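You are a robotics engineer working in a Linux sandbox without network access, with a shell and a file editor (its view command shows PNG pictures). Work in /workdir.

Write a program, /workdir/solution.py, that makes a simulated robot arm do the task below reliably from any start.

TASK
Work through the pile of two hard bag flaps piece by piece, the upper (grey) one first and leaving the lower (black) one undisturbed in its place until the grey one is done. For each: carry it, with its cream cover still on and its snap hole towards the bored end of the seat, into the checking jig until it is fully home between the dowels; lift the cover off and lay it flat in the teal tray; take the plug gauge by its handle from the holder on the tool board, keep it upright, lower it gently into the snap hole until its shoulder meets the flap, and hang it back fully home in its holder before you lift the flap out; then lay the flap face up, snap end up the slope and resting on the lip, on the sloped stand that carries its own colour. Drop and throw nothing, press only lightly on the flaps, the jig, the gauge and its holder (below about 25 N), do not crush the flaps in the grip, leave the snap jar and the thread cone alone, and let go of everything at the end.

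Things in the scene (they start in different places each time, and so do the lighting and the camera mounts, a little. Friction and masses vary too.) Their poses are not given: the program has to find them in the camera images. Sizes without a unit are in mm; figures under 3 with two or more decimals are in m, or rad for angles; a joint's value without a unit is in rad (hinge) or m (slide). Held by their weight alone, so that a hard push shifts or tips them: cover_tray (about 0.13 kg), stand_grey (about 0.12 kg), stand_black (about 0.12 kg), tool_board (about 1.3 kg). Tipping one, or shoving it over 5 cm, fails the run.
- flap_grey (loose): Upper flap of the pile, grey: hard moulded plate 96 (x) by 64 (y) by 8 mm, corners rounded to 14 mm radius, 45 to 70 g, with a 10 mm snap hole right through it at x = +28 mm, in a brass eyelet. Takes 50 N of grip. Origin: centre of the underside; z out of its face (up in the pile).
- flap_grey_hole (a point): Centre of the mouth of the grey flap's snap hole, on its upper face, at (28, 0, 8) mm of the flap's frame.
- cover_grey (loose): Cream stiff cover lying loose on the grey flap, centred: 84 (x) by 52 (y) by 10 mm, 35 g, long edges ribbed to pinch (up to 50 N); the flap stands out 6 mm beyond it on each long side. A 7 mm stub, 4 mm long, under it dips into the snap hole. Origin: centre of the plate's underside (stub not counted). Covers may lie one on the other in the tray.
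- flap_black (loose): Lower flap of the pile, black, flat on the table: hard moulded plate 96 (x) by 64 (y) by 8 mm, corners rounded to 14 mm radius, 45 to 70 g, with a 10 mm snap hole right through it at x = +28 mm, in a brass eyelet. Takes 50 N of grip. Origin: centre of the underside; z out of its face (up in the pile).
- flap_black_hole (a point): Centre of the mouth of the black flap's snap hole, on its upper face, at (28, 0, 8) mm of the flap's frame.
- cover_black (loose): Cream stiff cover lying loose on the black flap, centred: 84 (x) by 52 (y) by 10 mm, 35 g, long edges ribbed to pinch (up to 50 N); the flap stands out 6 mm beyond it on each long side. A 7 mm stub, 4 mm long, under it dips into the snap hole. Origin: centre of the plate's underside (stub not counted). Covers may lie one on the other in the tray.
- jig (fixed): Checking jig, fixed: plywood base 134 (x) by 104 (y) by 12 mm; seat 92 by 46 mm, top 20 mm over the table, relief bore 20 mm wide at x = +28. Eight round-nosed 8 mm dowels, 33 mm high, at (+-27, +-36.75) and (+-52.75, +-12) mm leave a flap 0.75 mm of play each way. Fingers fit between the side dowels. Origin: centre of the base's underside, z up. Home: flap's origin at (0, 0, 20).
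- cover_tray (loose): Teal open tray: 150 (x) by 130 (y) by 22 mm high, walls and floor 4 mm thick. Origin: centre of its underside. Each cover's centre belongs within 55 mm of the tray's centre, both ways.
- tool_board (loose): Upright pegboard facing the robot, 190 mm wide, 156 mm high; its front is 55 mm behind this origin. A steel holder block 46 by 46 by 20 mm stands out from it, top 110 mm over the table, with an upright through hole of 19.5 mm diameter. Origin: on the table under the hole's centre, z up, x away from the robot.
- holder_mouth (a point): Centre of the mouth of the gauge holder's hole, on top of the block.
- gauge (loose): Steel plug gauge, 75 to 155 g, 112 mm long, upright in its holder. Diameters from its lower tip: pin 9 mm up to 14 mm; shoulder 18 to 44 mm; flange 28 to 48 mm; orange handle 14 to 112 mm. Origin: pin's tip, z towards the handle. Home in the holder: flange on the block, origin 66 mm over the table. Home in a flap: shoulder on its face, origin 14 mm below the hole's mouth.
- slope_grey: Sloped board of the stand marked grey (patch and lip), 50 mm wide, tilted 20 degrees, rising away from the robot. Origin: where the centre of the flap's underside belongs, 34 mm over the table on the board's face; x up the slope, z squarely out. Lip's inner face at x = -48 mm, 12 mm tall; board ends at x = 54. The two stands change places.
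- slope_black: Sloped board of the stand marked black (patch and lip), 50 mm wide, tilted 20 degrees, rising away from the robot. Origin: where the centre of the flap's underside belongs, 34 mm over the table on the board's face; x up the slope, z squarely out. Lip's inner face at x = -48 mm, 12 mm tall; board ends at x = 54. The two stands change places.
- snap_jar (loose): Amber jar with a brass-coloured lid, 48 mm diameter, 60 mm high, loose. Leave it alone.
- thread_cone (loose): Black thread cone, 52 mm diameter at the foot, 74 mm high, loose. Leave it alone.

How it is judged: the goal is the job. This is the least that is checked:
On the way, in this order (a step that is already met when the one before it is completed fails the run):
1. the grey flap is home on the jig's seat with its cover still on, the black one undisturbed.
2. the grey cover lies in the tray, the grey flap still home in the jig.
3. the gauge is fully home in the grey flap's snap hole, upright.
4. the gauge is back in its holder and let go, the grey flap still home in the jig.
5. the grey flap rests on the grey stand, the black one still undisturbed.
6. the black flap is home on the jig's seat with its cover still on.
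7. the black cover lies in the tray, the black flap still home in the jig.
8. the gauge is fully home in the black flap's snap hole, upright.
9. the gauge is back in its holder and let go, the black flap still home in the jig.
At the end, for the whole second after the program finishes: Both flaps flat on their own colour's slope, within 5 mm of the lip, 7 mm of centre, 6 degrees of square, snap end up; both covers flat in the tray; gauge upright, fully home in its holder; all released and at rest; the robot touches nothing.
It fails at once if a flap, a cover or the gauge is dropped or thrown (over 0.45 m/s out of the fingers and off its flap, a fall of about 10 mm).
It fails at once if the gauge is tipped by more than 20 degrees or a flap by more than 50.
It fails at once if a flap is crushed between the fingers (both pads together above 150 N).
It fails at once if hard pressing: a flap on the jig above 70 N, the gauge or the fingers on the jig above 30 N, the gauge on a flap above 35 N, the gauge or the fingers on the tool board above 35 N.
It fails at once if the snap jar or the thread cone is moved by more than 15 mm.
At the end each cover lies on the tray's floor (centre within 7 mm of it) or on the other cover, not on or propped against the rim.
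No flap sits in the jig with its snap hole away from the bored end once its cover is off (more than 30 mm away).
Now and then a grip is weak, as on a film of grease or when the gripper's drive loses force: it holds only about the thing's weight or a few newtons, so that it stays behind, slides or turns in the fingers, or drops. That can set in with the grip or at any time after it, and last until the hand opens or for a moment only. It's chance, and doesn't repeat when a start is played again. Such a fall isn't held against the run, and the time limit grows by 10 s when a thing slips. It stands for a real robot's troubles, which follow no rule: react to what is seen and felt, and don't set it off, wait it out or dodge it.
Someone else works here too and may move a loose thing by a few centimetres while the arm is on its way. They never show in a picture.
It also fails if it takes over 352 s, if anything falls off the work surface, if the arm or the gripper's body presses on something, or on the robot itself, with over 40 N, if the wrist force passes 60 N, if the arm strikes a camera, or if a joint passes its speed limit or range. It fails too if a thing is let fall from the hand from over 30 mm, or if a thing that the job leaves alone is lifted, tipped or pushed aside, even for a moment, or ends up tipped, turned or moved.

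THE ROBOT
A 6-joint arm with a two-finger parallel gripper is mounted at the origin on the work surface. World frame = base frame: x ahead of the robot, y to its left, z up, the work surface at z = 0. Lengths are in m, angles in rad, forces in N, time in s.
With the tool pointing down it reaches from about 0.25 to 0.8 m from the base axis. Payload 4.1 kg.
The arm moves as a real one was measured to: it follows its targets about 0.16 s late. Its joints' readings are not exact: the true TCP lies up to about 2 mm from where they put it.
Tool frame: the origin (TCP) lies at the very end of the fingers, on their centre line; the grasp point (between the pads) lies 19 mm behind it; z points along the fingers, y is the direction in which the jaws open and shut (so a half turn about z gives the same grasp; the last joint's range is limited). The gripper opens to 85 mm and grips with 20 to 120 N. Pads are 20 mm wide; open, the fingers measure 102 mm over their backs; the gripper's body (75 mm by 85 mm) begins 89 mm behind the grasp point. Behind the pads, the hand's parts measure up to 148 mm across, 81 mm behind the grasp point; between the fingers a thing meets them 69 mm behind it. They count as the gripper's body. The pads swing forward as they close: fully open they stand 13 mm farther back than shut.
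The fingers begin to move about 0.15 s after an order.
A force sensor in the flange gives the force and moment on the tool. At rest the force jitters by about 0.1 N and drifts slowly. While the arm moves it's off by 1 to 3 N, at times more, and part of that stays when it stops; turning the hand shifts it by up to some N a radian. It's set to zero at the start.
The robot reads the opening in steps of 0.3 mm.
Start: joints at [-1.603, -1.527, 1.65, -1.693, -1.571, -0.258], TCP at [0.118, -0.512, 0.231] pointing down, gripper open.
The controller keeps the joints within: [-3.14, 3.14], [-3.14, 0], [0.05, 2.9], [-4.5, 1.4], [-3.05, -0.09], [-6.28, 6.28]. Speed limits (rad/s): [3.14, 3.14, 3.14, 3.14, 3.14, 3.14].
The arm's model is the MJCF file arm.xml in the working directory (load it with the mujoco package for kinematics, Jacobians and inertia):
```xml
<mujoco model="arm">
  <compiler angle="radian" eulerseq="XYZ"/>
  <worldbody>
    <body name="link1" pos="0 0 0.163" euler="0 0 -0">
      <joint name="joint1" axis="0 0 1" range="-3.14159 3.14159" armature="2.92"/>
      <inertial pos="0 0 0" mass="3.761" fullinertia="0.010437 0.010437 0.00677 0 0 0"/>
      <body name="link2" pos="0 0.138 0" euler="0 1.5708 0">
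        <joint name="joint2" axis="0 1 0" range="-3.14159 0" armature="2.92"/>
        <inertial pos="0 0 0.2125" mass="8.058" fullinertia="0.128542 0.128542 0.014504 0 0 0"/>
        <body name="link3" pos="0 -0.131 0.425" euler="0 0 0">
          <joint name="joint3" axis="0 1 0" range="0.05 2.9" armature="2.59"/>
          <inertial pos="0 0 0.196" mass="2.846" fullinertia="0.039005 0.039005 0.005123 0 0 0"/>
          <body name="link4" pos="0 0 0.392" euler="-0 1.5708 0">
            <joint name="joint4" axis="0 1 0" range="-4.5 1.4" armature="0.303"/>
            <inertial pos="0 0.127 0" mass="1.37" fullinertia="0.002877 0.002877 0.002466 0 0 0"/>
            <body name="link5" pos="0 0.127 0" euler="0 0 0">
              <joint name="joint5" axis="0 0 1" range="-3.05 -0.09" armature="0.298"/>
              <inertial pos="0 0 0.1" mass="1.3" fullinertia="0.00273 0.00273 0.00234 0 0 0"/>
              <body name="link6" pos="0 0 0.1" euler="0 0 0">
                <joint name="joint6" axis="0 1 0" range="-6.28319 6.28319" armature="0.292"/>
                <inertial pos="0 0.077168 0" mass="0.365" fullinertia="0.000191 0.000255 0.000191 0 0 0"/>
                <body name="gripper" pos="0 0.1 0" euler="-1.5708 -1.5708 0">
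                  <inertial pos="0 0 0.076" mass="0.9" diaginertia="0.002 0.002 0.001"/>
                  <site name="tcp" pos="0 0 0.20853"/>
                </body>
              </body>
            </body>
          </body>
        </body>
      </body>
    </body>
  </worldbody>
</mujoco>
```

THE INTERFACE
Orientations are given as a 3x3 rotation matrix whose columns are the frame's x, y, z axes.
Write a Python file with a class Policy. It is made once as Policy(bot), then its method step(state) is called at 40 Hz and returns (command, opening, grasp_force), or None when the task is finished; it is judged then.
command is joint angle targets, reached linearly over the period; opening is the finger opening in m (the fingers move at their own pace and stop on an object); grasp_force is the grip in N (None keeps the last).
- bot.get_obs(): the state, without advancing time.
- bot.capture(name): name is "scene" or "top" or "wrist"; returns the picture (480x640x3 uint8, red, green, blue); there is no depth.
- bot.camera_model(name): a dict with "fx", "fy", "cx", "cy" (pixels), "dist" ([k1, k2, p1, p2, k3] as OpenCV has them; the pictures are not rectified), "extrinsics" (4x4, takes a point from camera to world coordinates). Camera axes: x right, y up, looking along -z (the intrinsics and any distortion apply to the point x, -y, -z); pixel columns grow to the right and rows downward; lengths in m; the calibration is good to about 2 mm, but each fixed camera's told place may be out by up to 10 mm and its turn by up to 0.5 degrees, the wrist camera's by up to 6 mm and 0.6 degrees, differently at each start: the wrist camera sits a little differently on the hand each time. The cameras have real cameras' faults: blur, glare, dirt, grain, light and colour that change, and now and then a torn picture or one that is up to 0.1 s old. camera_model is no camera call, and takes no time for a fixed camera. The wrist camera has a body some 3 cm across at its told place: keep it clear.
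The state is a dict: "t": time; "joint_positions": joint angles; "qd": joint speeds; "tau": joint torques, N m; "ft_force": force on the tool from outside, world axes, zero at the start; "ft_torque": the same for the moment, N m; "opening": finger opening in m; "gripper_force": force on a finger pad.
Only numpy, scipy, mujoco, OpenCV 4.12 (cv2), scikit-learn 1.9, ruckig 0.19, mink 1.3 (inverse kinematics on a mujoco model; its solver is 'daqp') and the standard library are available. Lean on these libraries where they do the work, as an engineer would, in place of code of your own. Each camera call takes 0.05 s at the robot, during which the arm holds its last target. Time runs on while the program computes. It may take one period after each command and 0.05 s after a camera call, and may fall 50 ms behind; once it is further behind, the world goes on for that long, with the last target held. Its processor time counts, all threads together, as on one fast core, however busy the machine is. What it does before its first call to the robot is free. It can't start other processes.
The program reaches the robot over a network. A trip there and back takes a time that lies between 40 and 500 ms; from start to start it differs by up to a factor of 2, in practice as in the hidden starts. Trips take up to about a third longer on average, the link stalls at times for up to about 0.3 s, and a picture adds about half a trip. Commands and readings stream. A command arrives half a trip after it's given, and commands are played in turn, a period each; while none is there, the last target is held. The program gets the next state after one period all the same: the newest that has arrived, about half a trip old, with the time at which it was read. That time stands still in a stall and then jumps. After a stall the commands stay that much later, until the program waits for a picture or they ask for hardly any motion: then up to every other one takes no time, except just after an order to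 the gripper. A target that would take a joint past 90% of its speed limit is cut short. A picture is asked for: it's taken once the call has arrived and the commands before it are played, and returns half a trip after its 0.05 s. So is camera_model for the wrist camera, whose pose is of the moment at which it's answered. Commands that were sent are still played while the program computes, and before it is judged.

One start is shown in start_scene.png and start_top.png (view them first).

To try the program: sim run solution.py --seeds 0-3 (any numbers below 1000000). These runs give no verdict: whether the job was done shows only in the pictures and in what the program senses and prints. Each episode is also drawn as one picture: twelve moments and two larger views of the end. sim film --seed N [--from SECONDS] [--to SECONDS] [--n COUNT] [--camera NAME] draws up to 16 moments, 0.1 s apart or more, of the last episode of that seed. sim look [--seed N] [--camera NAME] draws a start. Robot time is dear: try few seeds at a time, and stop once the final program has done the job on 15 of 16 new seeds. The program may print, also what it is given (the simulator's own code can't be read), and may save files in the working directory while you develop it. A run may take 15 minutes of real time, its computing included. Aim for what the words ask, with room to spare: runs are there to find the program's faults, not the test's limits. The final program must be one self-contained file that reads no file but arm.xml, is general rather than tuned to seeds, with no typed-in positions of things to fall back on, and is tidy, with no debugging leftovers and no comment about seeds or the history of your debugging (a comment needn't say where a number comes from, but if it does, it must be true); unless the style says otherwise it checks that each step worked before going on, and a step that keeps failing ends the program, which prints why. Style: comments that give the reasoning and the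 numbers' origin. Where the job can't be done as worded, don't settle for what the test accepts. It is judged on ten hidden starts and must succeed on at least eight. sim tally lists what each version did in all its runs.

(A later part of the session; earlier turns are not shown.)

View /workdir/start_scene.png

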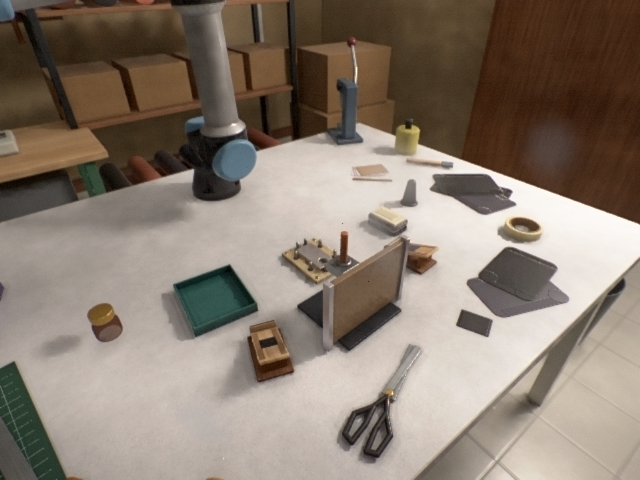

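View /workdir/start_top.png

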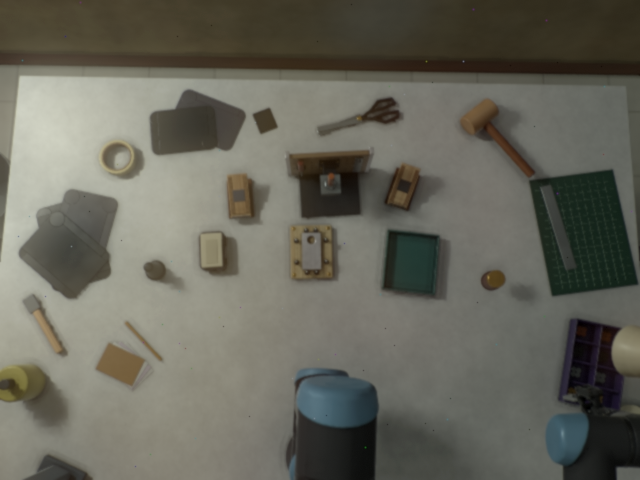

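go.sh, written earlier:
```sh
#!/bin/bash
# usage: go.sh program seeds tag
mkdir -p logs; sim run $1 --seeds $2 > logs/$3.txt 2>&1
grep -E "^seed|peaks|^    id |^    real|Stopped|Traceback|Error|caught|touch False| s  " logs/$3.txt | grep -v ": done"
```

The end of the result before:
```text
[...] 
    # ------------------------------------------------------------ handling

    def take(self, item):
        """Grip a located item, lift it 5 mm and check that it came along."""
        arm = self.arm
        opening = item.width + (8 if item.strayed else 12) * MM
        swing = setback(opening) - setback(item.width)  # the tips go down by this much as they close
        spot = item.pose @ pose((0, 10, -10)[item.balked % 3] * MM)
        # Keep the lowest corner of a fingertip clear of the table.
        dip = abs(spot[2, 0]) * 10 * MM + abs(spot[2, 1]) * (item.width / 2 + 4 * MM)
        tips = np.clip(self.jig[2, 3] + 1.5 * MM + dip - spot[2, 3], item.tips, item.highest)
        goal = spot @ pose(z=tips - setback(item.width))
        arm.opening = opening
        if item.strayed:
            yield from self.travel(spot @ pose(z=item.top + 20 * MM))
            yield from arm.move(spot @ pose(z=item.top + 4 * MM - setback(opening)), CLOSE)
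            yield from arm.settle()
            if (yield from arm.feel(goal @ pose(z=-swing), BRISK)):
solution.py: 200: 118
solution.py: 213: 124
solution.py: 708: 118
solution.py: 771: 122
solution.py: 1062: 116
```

```bash
cd /workdir && python dev/build.py && wc -l solution.py && sed -n 1,420p solution.py
```

```bash
cd /workdir && cat dev/go.sh dev/build.py dev/ed.py; sim tally | tail -40
```

```text
1222 solution.py
"""Check two bag flaps in a jig with a plug gauge and lay them out on their stands.

The top camera finds everything roughly. The fits are 0.5 to 0.75 mm, far finer than the told
camera poses, so the wrist camera is first calibrated on the jig, and each thing is measured
just before it is needed, by fitting its known edges to a wrist picture. What is held is
checked in every picture, and the last millimetres of each placing are made by touch.
"""

import functools

import cv2
import mink
import mujoco
import numpy as np
import ruckig
from scipy.optimize import least_squares
from scipy.spatial.transform import Rotation

cv2.setNumThreads(1)  # the time of all threads is charged, so more of them gain nothing

MM = 1e-3
DEG = np.pi / 180
inv = np.linalg.inv
norm = np.linalg.norm


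# ---------------------------------------------------------------- poses (4x4, metres)

def pose(x=0.0, y=0.0, z=0.0, yaw=0.0, pitch=0.0):
    T = np.eye(4)
    T[:3, :3] = Rotation.from_euler("ZY", [yaw, pitch]).as_matrix()
    T[:3, 3] = x, y, z
    return T


def nudge(v):
    """The pose made of a shift v[:3] and a rotation vector v[3:]."""
    T = np.eye(4)
    T[:3, :3] = cv2.Rodrigues(np.array(v[3:], float))[0]
    T[:3, 3] = v[:3]
    return T


def offset(A, B):
    """Shift and rotation vector from A to B, in A's axes."""
    D = inv(A) @ B
    return np.r_[D[:3, 3], Rotation.from_matrix(D[:3, :3]).as_rotvec()]


def apply(T, points):
    return points @ T[:3, :3].T + T[:3, 3]


def raised(T, dz):
    return pose(z=dz) @ T


def at_height(T, z):
    return raised(T, z - T[2, 3])


def yaw_of(T):
    return np.arctan2(T[1, 0], T[0, 0])


def tilt_of(T):
    return np.arccos(np.clip(T[2, 2], -1, 1))


def levelled(T):
    return pose(*T[:3, 3], yaw_of(T))


def apart(A, B):
    return norm(A[:2, 3] - B[:2, 3])


# ---------------------------------------------------------------- shapes (sizes in mm)

def box(length, width, x=0, y=0):
    return np.array([[1, 1], [-1, 1], [-1, -1], [1, -1]]) * [length / 2, width / 2] + [x, y]


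def disc(diameter, x=0, y=0, sides=24):
    a = np.arange(sides) * 2 * np.pi / sides
    return np.c_[np.cos(a), np.sin(a)] * diameter / 2 + [x, y]


def rounded(length, width, radius):
    arc = np.linspace(0, np.pi / 2, 8)
    return np.vstack([c + radius * np.c_[np.cos(arc + k * np.pi / 2), np.sin(arc + k * np.pi / 2)]
                      for k, c in enumerate(box(length - 2 * radius, width - 2 * radius))])


# What kind of edge to expect: the face inside it against what lies outside, where that holds in any light.
ANY, LIGHTER, DARKER, FAINTLY_DARKER, REDDER, LESS_RED, REDDER_OR_SHADED, LIGHT_LINE = range(8)


class Shape:
    """A thing as the cameras see it: points along its edges, convex solids that can hide
    them, and roughly coloured faces. `level` is the height at which most edges lie."""

    def __init__(self, level=0):
        self.level = level * MM
        self.point, self.along, self.out = (np.zeros((0, 3)) for _ in range(3))
        self.kind, self.far_only = np.zeros(0, int), np.zeros(0, bool)
        self.solids, self.faces = [], []

    def edge(self, outline, z, kind=ANY, frame=np.eye(4), far_only=False, spacing=3):
        """Sample an anticlockwise outline, or one side of it. A `far_only` edge shows only
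        where the side below it, which has the same colour, faces away from the camera."""
        corners = np.c_[outline, np.full(len(outline), z)]
        for a, b in zip(corners[:1] if len(corners) == 2 else corners, np.roll(corners, -1, 0)):
            n = max(1, round(norm(b - a) / spacing))
            points = a + np.outer((np.arange(n) + 0.5) / n, b - a)
            along = (b - a) / norm(b - a)
            out = np.cross(along, [0, 0, 1])
            self.point = np.r_[self.point, apply(frame, points * MM)]
            self.along = np.r_[self.along, [frame[:3, :3] @ along] * n]
            self.out = np.r_[self.out, [frame[:3, :3] @ out] * n]
            self.kind = np.r_[self.kind, [kind] * n]
            self.far_only = np.r_[self.far_only, [far_only] * n]
        return self

    def solid(self, outline, z0, z1, frame=np.eye(4)):
        """A convex prism, kept as the planes that bound it."""
        side = np.roll(outline, -1, 0) - outline
        out = np.c_[side[:, 1], -side[:, 0]] / norm(side, axis=1)[:, None]
        planes = np.r_[np.c_[out, np.zeros(len(out)), -(out * outline).sum(1) * MM],
                       [[0, 0, 1, -z1 * MM], [0, 0, -1, z0 * MM]]]
        self.solids.append(planes @ inv(frame))
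        return self

    def face(self, outline, z, colour, frame=np.eye(4)):
        """A face whose colour is given as a share of the table's red, green and blue."""
        self.faces.append((apply(frame, np.c_[outline, np.full(len(outline), z)] * MM), colour))
        return self

    def add(self, other, frame=np.eye(4)):
        self.point = np.r_[self.point, apply(frame, other.point)]
        self.along = np.r_[self.along, other.along @ frame[:3, :3].T]
        self.out = np.r_[self.out, other.out @ frame[:3, :3].T]
        self.kind = np.r_[self.kind, other.kind]
        self.far_only = np.r_[self.far_only, other.far_only]
        self.solids += [planes @ inv(frame) for planes in other.solids]
        self.faces += [(apply(frame, corners), colour) for corners, colour in other.faces]
        return self

    def hides(self, T, points, eye):
        """Which world points this shape, standing at T, hides from the eye."""
        points, eye = apply(inv(T), points), apply(inv(T), eye)
        hidden = np.zeros(len(points), bool)
        for planes in self.solids:
            # Shrunk a little, so that a solid does not hide its own edges.
            outside = points @ planes[:, :3].T + planes[:, 3] + 0.05 * MM
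            rate = (eye - points) @ planes[:, :3].T + 1e-12
            crossing = -outside / rate
            enters = np.where(rate < 0, crossing, 0).max(1).clip(0)
            hidden |= enters < np.where(rate > 0, crossing, 1).min(1)
        return hidden


# Sizes are the task's. Those it does not give (dowel collars, the cover's printed panel, the
# stands' patch and foot, the tool board's foot, bevels) and the colours were measured in pictures.
JIG = (Shape(16).edge(box(133.5, 103.5), 10).edge(box(92, 46), 20).edge(disc(20.6, 28), 19.6)
       .solid(box(92, 46), 12, 19.5).face(box(134, 104), 12, (0.95, 0.8, 0.55))
       .face(box(92, 46), 20, (0.7, 0.7, 0.72)).face(disc(20, 28), 20, (0.6, 0.5, 0.35)))
DOWELS = Shape()
for centre in np.r_[box(54, 73.5), box(105.5, 24)]:
    DOWELS.solid(disc(9.5, *centre, sides=8), 12, 33)
    JIG.edge(disc(13, *centre, sides=16), 13.5, DARKER).face(disc(11, *centre), 14, (0.35, 0.33, 0.3))
JIG.add(DOWELS)
SEAT = pose(z=20 * MM)

OUTLINE = rounded(96, 64, 14)
HOLE = pose(28 * MM, 0, 8 * MM)
EYELET = Shape().edge(disc(9.8), 0, DARKER).edge(disc(15.3), 0)
FLAP = Shape(7).edge(OUTLINE, 7, far_only=True).edge(OUTLINE, 1).solid(OUTLINE, 1, 7).add(EYELET, HOLE)
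for sign in (1, -1):
    FLAP.edge(sign * np.array([[-32, 28.7], [32, 28.7]]), 8.2, LIGHT_LINE)
    FLAP.edge(sign * np.array([[44.7, -16], [44.7, 16]]), 8.2, LIGHT_LINE)

PANEL = Shape(10).edge(box(60, 30, -4), 10.6, FAINTLY_DARKER)
COVER = (Shape(10).edge(box(84, 52), 8, LIGHTER, far_only=True).edge(box(84, 52), 2, LIGHTER)
         .solid(box(84, 52), 2, 8).add(PANEL))
ON_FLAP = pose(z=8 * MM)
ON_STUB = pose(z=2.4 * MM, pitch=-3.3 * DEG)  # on a flat surface: propped 4 mm, 70 mm from its end
COVERED_FLAP = Shape(14).add(FLAP).add(COVER, ON_FLAP)
PILE = (Shape(30).face(rounded(93, 61, 13), 26, (0.35, 0.35, 0.35))
        .face(box(81, 49), 36, (1.15, 1.08, 0.9)).face(box(57, 27, -4), 36, (1.06, 1.0, 0.83)))

TRAY = (Shape(21).edge(box(150, 130), 21, LESS_RED, far_only=True).edge(box(150, 130), 1, LESS_RED)
        .solid(box(150, 130), 1, 21).face(box(150, 130), 22, (0.2, 0.42, 0.4)))

SLOPE = pose(z=34 * MM, pitch=-20 * DEG)
STAND = (Shape(34).edge(box(30, 30), 0.3, LESS_RED, SLOPE, spacing=1.5)
         .edge(box(107.5, 49.4), -0.5, REDDER, SLOPE, far_only=True)
         .edge([[53.75, -24], [53.75, 24]], -4.5, REDDER, SLOPE)
         .edge(box(100, 63.3), 5, REDDER, far_only=True).edge(box(100, 63.3), 1, REDDER)
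         .solid(box(107.5, 49.4), -4.5, -0.5, SLOPE).solid(box(6, 50, -51), -1, 12, SLOPE).solid(box(100, 63.3), 1, 5)
         .face(box(100, 63), 6, (0.55, 0.33, 0.2)).face(box(108, 50), 0, (0.95, 0.68, 0.42), SLOPE)
         .face(box(28, 28), 0, (0.35, 0.33, 0.33), SLOPE))

BOARD = (Shape(110).edge(box(46, 46), 110, spacing=2).edge(box(149, 149, 20), 8, DARKER, spacing=6)
         .solid(box(46, 46), 90, 110).solid(box(14, 200, 61), 8, 157)
         .face(box(149, 149, 20), 8, (0.2, 0.2, 0.22))
         .face(box(156, 190), 0, (0.4, 0.3, 0.22), pose(55 * MM, 0, 78 * MM, pitch=90 * DEG))
         .face(box(12, 190, 61), 156, (0.75, 0.6, 0.45)).face(box(46, 46), 110, (0.6, 0.6, 0.62))
         .face(disc(14), 145, (0.8, 0.45, 0.3)).face(disc(14), 178, (0.9, 0.45, 0.25)))
HOLDER = Shape(110).edge(box(46, 46), 110).edge(disc(20), 109.8).solid(box(40, 40), 90, 109)
IN_HOLDER = pose(z=66 * MM)

GAUGE = (Shape(80).edge(disc(13.2, sides=80), 111.5, REDDER_OR_SHADED, far_only=True).edge(disc(13.2, sides=40), 48, REDDER)
         .edge(disc(27.6, sides=32), 47.5, far_only=True).edge(disc(27.6, sides=32), 44.5)
         .edge(disc(17.6), 14.5).solid(disc(13.2, sides=40), 48, 111.5)
         .solid(disc(27.6, sides=32), 44.5, 47.5).solid(disc(17.6), 14.5, 44))
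BOARD_WITH_GAUGE = Shape(110).add(BOARD).add(GAUGE, IN_HOLDER)


def setback(opening):
    """How far the fingertips stand behind the TCP. Each finger swings on a link; these
    figures for it give the told 13 mm at full opening."""
    return (57.2 - np.sqrt(57.5 ** 2 - (opening / MM / 2 - 5.5) ** 2)) * MM


def fingers(opening):
    """Generous boxes round the fingers and their links, in the hand's frame."""
    shape, half, tip = Shape(), opening / MM / 2, setback(opening) / MM
    for side in (1, -1):
        shape.solid(box(24, 11, 0, side * (half + 4.7)), tip - 1.5, tip + 70)
        shape.solid(box(44, 90, 0, side * (half + 46)), tip + 58, 140)
    return shape


# ---------------------------------------------------------------- pictures

# Brightness and two colour differences. Colour weighs more, as shadows hardly change it.
TONE = np.array([[0.25, 0.5, 0.25], [1, -1, 0], [0.6, 0.6, -1.2]])


def redness(tone):
    """Red less the mean of green and blue, as a share of the brightness."""
    return (0.75 * tone[..., 1] + 0.42 * tone[..., 2]) / (np.abs(tone[..., 0]) + 10)


def weight(kind, lighter, redder, shaded=False):
    """What a step counts for as an edge of this kind, given how much lighter and redder its
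    inside is, and whether that is far darker over several pixels."""
    return np.choose(kind, [1, lighter > 0, lighter < 0, 2 * (lighter < 0), redder > 0.1, redder < -0.1,
                            (redder > 0.1) | shaded, 1])


class View:
    """One undistorted picture. The camera stands at `carrier @ mount`; `blockers` are
    (shape, pose) pairs known to be in the way."""

    def __init__(self, rgb, model, carrier, mount, blockers=()):
        self.K = np.array([[model["fx"], 0, model["cx"]], [0, model["fy"], model["cy"]], [0, 0, 1]])
        maps = cv2.initUndistortRectifyMap(self.K, np.array(model["dist"]), None, self.K,
                                           rgb.shape[1::-1], cv2.CV_32FC1)
        self.rgb = cv2.remap(rgb.astype(np.float32), *maps, cv2.INTER_CUBIC,
                             borderMode=cv2.BORDER_REPLICATE).clip(0)
        self.tone = cv2.transform(self.rgb, TONE)
        # Most of any picture is plain, so the typical step between near pixels is its grain.
        grain = np.median(norm(self.tone[::8, :-2:8] - self.tone[::8, 2::8], axis=2))
        self.least_step = float(max(6, 2.2 * grain))
        self.carrier, self.mount, self.blockers = carrier, mount, list(blockers)

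    @property
    def eye(self):
        return (self.carrier @ self.mount)[:3, 3]

    def matrix(self, mount=None):
        camera = self.carrier @ (self.mount if mount is None else mount)
        return self.K @ np.diag([1, -1, -1]) @ inv(camera)[:3]

    def project(self, points, mount=None):
        p = apply(self.matrix(mount), points)
        return p[:, :2] / p[:, 2:]

    def cast(self, points, z):
        """Where the lines of sight through the points meet the level z."""
        rays = points - self.eye
        return (self.eye + rays * (z - self.eye[2]) / rays[:, 2:])[:, :2]

    def plan(self, image, corner, z, cell, size):
        """The image as a map of the level z: columns along x and rows along y from `corner`."""
        H = self.matrix() @ np.array([[cell, 0, corner[0]], [0, cell, corner[1]], [0, 0, z], [0, 0, 1]])
        return cv2.warpPerspective(image, H, size, flags=cv2.INTER_LINEAR | cv2.WARP_INVERSE_MAP,
                                   borderMode=cv2.BORDER_REPLICATE)

    def visible(self, shape, T, anywhere=False):
        """Indices of the edge points in sight; `anywhere` leaves out only those the shape hides itself."""
        points = apply(T, shape.point)
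        seen = ~shape.hides(T, points, self.eye)
        seen &= ~shape.far_only | ((shape.out @ T[:3, :3].T * (self.eye - points)).sum(1) < 0)
        if not anywhere:
            uv = self.project(points)
            seen &= ((uv > 14) & (uv < np.array(self.rgb.shape[1::-1]) - 14)).all(1)
            for blocker, where in self.blockers:
                seen &= ~blocker.hides(where, points, self.eye)
        return np.flatnonzero(seen)

    def colour(self, points):
        uv = self.project(points).astype(np.float32)
        return np.median(cv2.remap(self.rgb, uv[None], None, cv2.INTER_LINEAR)[0], 0)

    def edges(self, shape, T, reach):
        """Look `reach` pixels to both sides of each edge point for a step in the picture.
        Returns the points' indices, the steps' pixels, the edges' normals and the steps' sizes,
        where 1 is the least that counts."""
        index = self.visible(shape, T)
        if not len(index):
            return index, np.zeros((0, 2)), np.zeros((0, 2)), np.zeros(0)
        points = shape.point[index]
        uv = self.project(apply(T, points))
        along = self.project(apply(T, points + MM * shape.along[index])) - uv
        along /= norm(along, axis=1)[:, None]
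        normal = np.c_[along[:, 1], -along[:, 0]]
        outward = self.project(apply(T, points + MM * shape.out[index])) - uv
        normal *= np.where((normal * outward).sum(1) < 0, -1, 1)[:, None]
        across = np.arange(-reach - 5, reach + 5.1, 0.5)
        grid = (uv[:, None, None] + normal[:, None, None] * across[:, None, None]
                + along[:, None, None] * np.array([-2.25, -0.75, 0.75, 2.25])[:, None])
        strip = cv2.remap(self.tone, grid.reshape(len(uv), -1, 2).astype(np.float32), None,
                          cv2.INTER_CUBIC, borderMode=cv2.BORDER_REPLICATE)
        profile = cv2.resize(strip, (len(across), len(uv)), interpolation=cv2.INTER_AREA)

        def at(values, pixels):
            return values[:, 9 + 2 * pixels:values.shape[1] - 9 + 2 * pixels]

        step = at(profile, -1) - at(profile, 1)
        broad = cv2.blur(profile, (7, 1))  # colour is coarser and noisier than brightness
        inside, outside = at(broad, -3), at(broad, 3)
        ridge = (at(profile, 0) - (at(profile, -2) + at(profile, 2)) / 2)[..., 0]
        kind, across = shape.kind[index, None], across[9:-9]
        size = norm(step, axis=2) * weight(kind, step[..., 0], redness(inside) - redness(outside),
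                                           inside[..., 0] < 0.7 * outside[..., 0])
        size = np.where(kind == LIGHT_LINE, 2.5 * ridge, size) / self.least_step
        left, middle, right = size[:, :-2], size[:, 1:-1], size[:, 2:]
        peaks = middle * (middle > left) * (middle >= right)
        best = (peaks * np.exp(-(across[1:-1] / reach) ** 2)).argmax(1)
        row = np.arange(len(uv)), best
        bend = np.minimum(left[row] - 2 * middle[row] + right[row], -1e-6)
        shift = across[1:-1][best] + (0.25 * (left[row] - right[row]) / bend).clip(-0.5, 0.5)
        return index, uv + normal * shift[:, None], normal, peaks[row]


def fit(shape, T, views, spread, reaches=(5, 3, 2), pivot=np.eye(4), mount_spread=None):
    """Refine the pose T on the edges in the views. `spread` is how far each of its six
    coordinates, taken at the shape's `pivot`, is expected to be off. With `mount_spread` the
    camera's mount is fitted too, and stored in the views. Returns the pose and the share of
    edge points that fit to about a pixel."""
    spread = np.r_[spread, [] if mount_spread is None else mount_spread]
    start_mount = views[0].mount

    def unpack(x):
        v = x * spread
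        mount = None if mount_spread is None else start_mount @ nudge(v[6:])
        return T @ pivot @ nudge(v[:6]) @ inv(pivot), mount

    def match(view, where, reach):
        index, uv, normal, size = view.edges(shape, where, reach)
        ok = size > 1
        return shape.point[index[ok]], uv[ok], normal[ok], normal

    def misses(x, matches):
        where, mount = unpack(x)
        return np.concatenate([((view.project(apply(where, points), mount) - uv) * normal).sum(1)
                               for view, (points, uv, normal, _) in zip(views, matches)])

    def residuals(x, matches, scale):
        # Cauchy loss on the edges only, so that shadows and neighbours pull little.
        miss = misses(x, matches) / scale
        return np.r_[np.sign(miss) * np.sqrt(np.log1p(miss ** 2)), x]

    x = np.zeros(len(spread))
    for reach in reaches:
        matches = [match(view, unpack(x)[0], reach) for view in views]
        x = least_squares(residuals, x, args=(matches, 0.3 * reach), method="lm", ftol=1e-4).x
        if mount_spread is not None:
            for view in views:
                view.mount = unpack(x)[1]
    # An outline that is out along its own length still fits on two sides, so the share is the
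    # geometric mean of those in two directions. The added unit matrix discounts a mere few points.
    sought = np.vstack([normals for *_, normals in matches])
    met = np.vstack([normals for _, _, normals, _ in matches])[np.abs(misses(x, matches)) < 1.2]
    share = np.sqrt(abs(np.linalg.det(met.T @ met)) / np.linalg.det(sought.T @ sought + np.eye(2)))
    return unpack(x)[0], share


def candidates(shape, T, view, reach, turn, count=4):
    """The likeliest poses within `reach` and `turn` of T, by sliding the shape's edges over
    a map of the picture's edge directions."""
    cell, bins = 1.0 * MM, 8
    z = T[2, 3] + shape.level
    stamps = []
    for angle in np.linspace(-turn, turn, 2 * round(turn / (2.5 * DEG)) + 1):
        turned = pose(*T[:3, 3], angle) @ pose(*-T[:3, 3]) @ T
        index = view.visible(shape, turned, anywhere=True)
        index = index[::1 + len(index) // 160]
        xy = view.cast(apply(turned, shape.point[index]), z)
        along = view.cast(apply(turned, shape.point[index] + MM * shape.along[index]), z) - xy
        outward = np.round(np.arctan2(-along[:, 0], along[:, 1]) / (2 * np.pi) * bins).astype(int) % bins
        stamps.append((turned, np.round((xy - T[:2, 3]) / cell).astype(int), outward, shape.kind[index]))
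    span, half = round(reach / cell), max(np.abs(stamp[1]).max() for stamp in stamps)
    side, width = 2 * (span + half) + 1, 2 * span + 1
    plan = view.plan(cv2.GaussianBlur(view.tone, (0, 0), 1.0), T[:2, 3] - (span + half) * cell, z,
                     cell, (side, side))
    gx, gy = cv2.Sobel(plan, -1, 1, 0, scale=0.25), cv2.Sobel(plan, -1, 0, 1, scale=0.25)
    red_x, red_y = (cv2.Sobel(redness(plan), -1, *order, scale=0.4) for order in ((1, 0), (0, 1)))
    xx, xy, yy = (np.einsum("ijk,ijk->ij", a, b) for a, b in ((gx, gx), (gx, gy), (gy, gy)))
    energy = xx + yy + 1e-6
    strength = energy / (energy + (1.5 * view.least_step) ** 2)  # saturates, so bold edges do not rule

    @functools.cache
    def response(direction, kind):
        c, s = (np.float32(f(2 * np.pi * direction / bins)) for f in (np.cos, np.sin))
        agreement = ((xx * c * c + 2 * xy * c * s + yy * s * s) / energy) ** 2
        fitting = weight(kind, -gx[..., 0] * c - gy[..., 0] * s, -red_x * c - red_y * s)
```

```text
#!/bin/bash
# usage: go.sh program seeds tag
mkdir -p logs; sim run $1 --seeds $2 > logs/$3.txt 2>&1
grep -E "^seed|peaks|^    id |^    real|Stopped|Traceback|Error|caught|touch False| s  " logs/$3.txt | grep -v ": done"
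import os
s=''.join(open('dev/'+f).read() for f in ('head.py','a_vision.py','c_arm.py','d_job.py')).replace('#SHAPES\n',open('dev/b_shapes.py').read())
open('trial.py','w').write(s+open('dev/rec.py').read())
open('solution.py','w').write(''.join(l for l in s.splitlines(True) if not l.lstrip().startswith('LOG(') and '#DEV' not in l))
def sub(f,*pairs):
    s=open('dev/'+f).read()
    for a,b in zip(pairs[::2],pairs[1::2]):
        assert s.count(a)==1,(s.count(a),a)
        s=s.replace(a,b)
    open('dev/'+f,'w').write(s)
version 1, dev/p0.py: 1 runs, on seeds 1; peak wrist force 0 N, highest fall 0 mm, largest shift of a thing to be left alone 0 mm
version 2, dev/p1.py: 1 runs, on seeds 1; peak wrist force 3 N, highest fall 0 mm, largest shift of a thing to be left alone 0 mm
version 3, dev/p2.py: 12 runs, on seeds 0-11; peak wrist force 0 N, highest fall 0 mm, largest shift of a thing to be left alone 0 mm
version 4, dev/p3.py: 1 runs, on seeds 1; peak wrist force 14 N, highest fall 0 mm, largest shift of a thing to be left alone 0 mm
version 5, trial.py: 1 runs, on seeds 1; peak wrist force 11 N, highest fall 0 mm, largest shift of a thing to be left alone 0 mm
version 6, trial.py: 2 runs, on seeds 1-2; peak wrist force 12 N, highest fall 0 mm, largest shift of a thing to be left alone 0 mm
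version 7, trial.py: 4 runs, on seeds 3-6; peak wrist force 13 N, highest fall 0 mm, largest shift of a thing to be left alone 0 mm
version 8, inject.py: 4 runs, on seeds 1-4; peak wrist force 61 N, highest fall 41 mm, largest shift of a thing to be left alone 0 mm
version 9, inject.py: 2 runs, on seeds 1-2; peak wrist force 22 N, highest fall 67 mm, largest shift of a thing to be left alone 0 mm
version 10, trial.py: 2 runs, on seeds 7-8; peak wrist force 12 N, highest fall 0 mm, largest shift of a thing to be left alone 0 mm
version 11, trial.py: 4 runs, on seeds 9-12; peak wrist force 13 N, highest fall 2 mm, largest shift of a thing to be left alone 0 mm
version 12, trial.py: 4 runs, on seeds 9,13-15; peak wrist force 13 N, highest fall 0 mm, largest shift of a thing to be left alone 0 mm
The program as it stands hasn't run.
```

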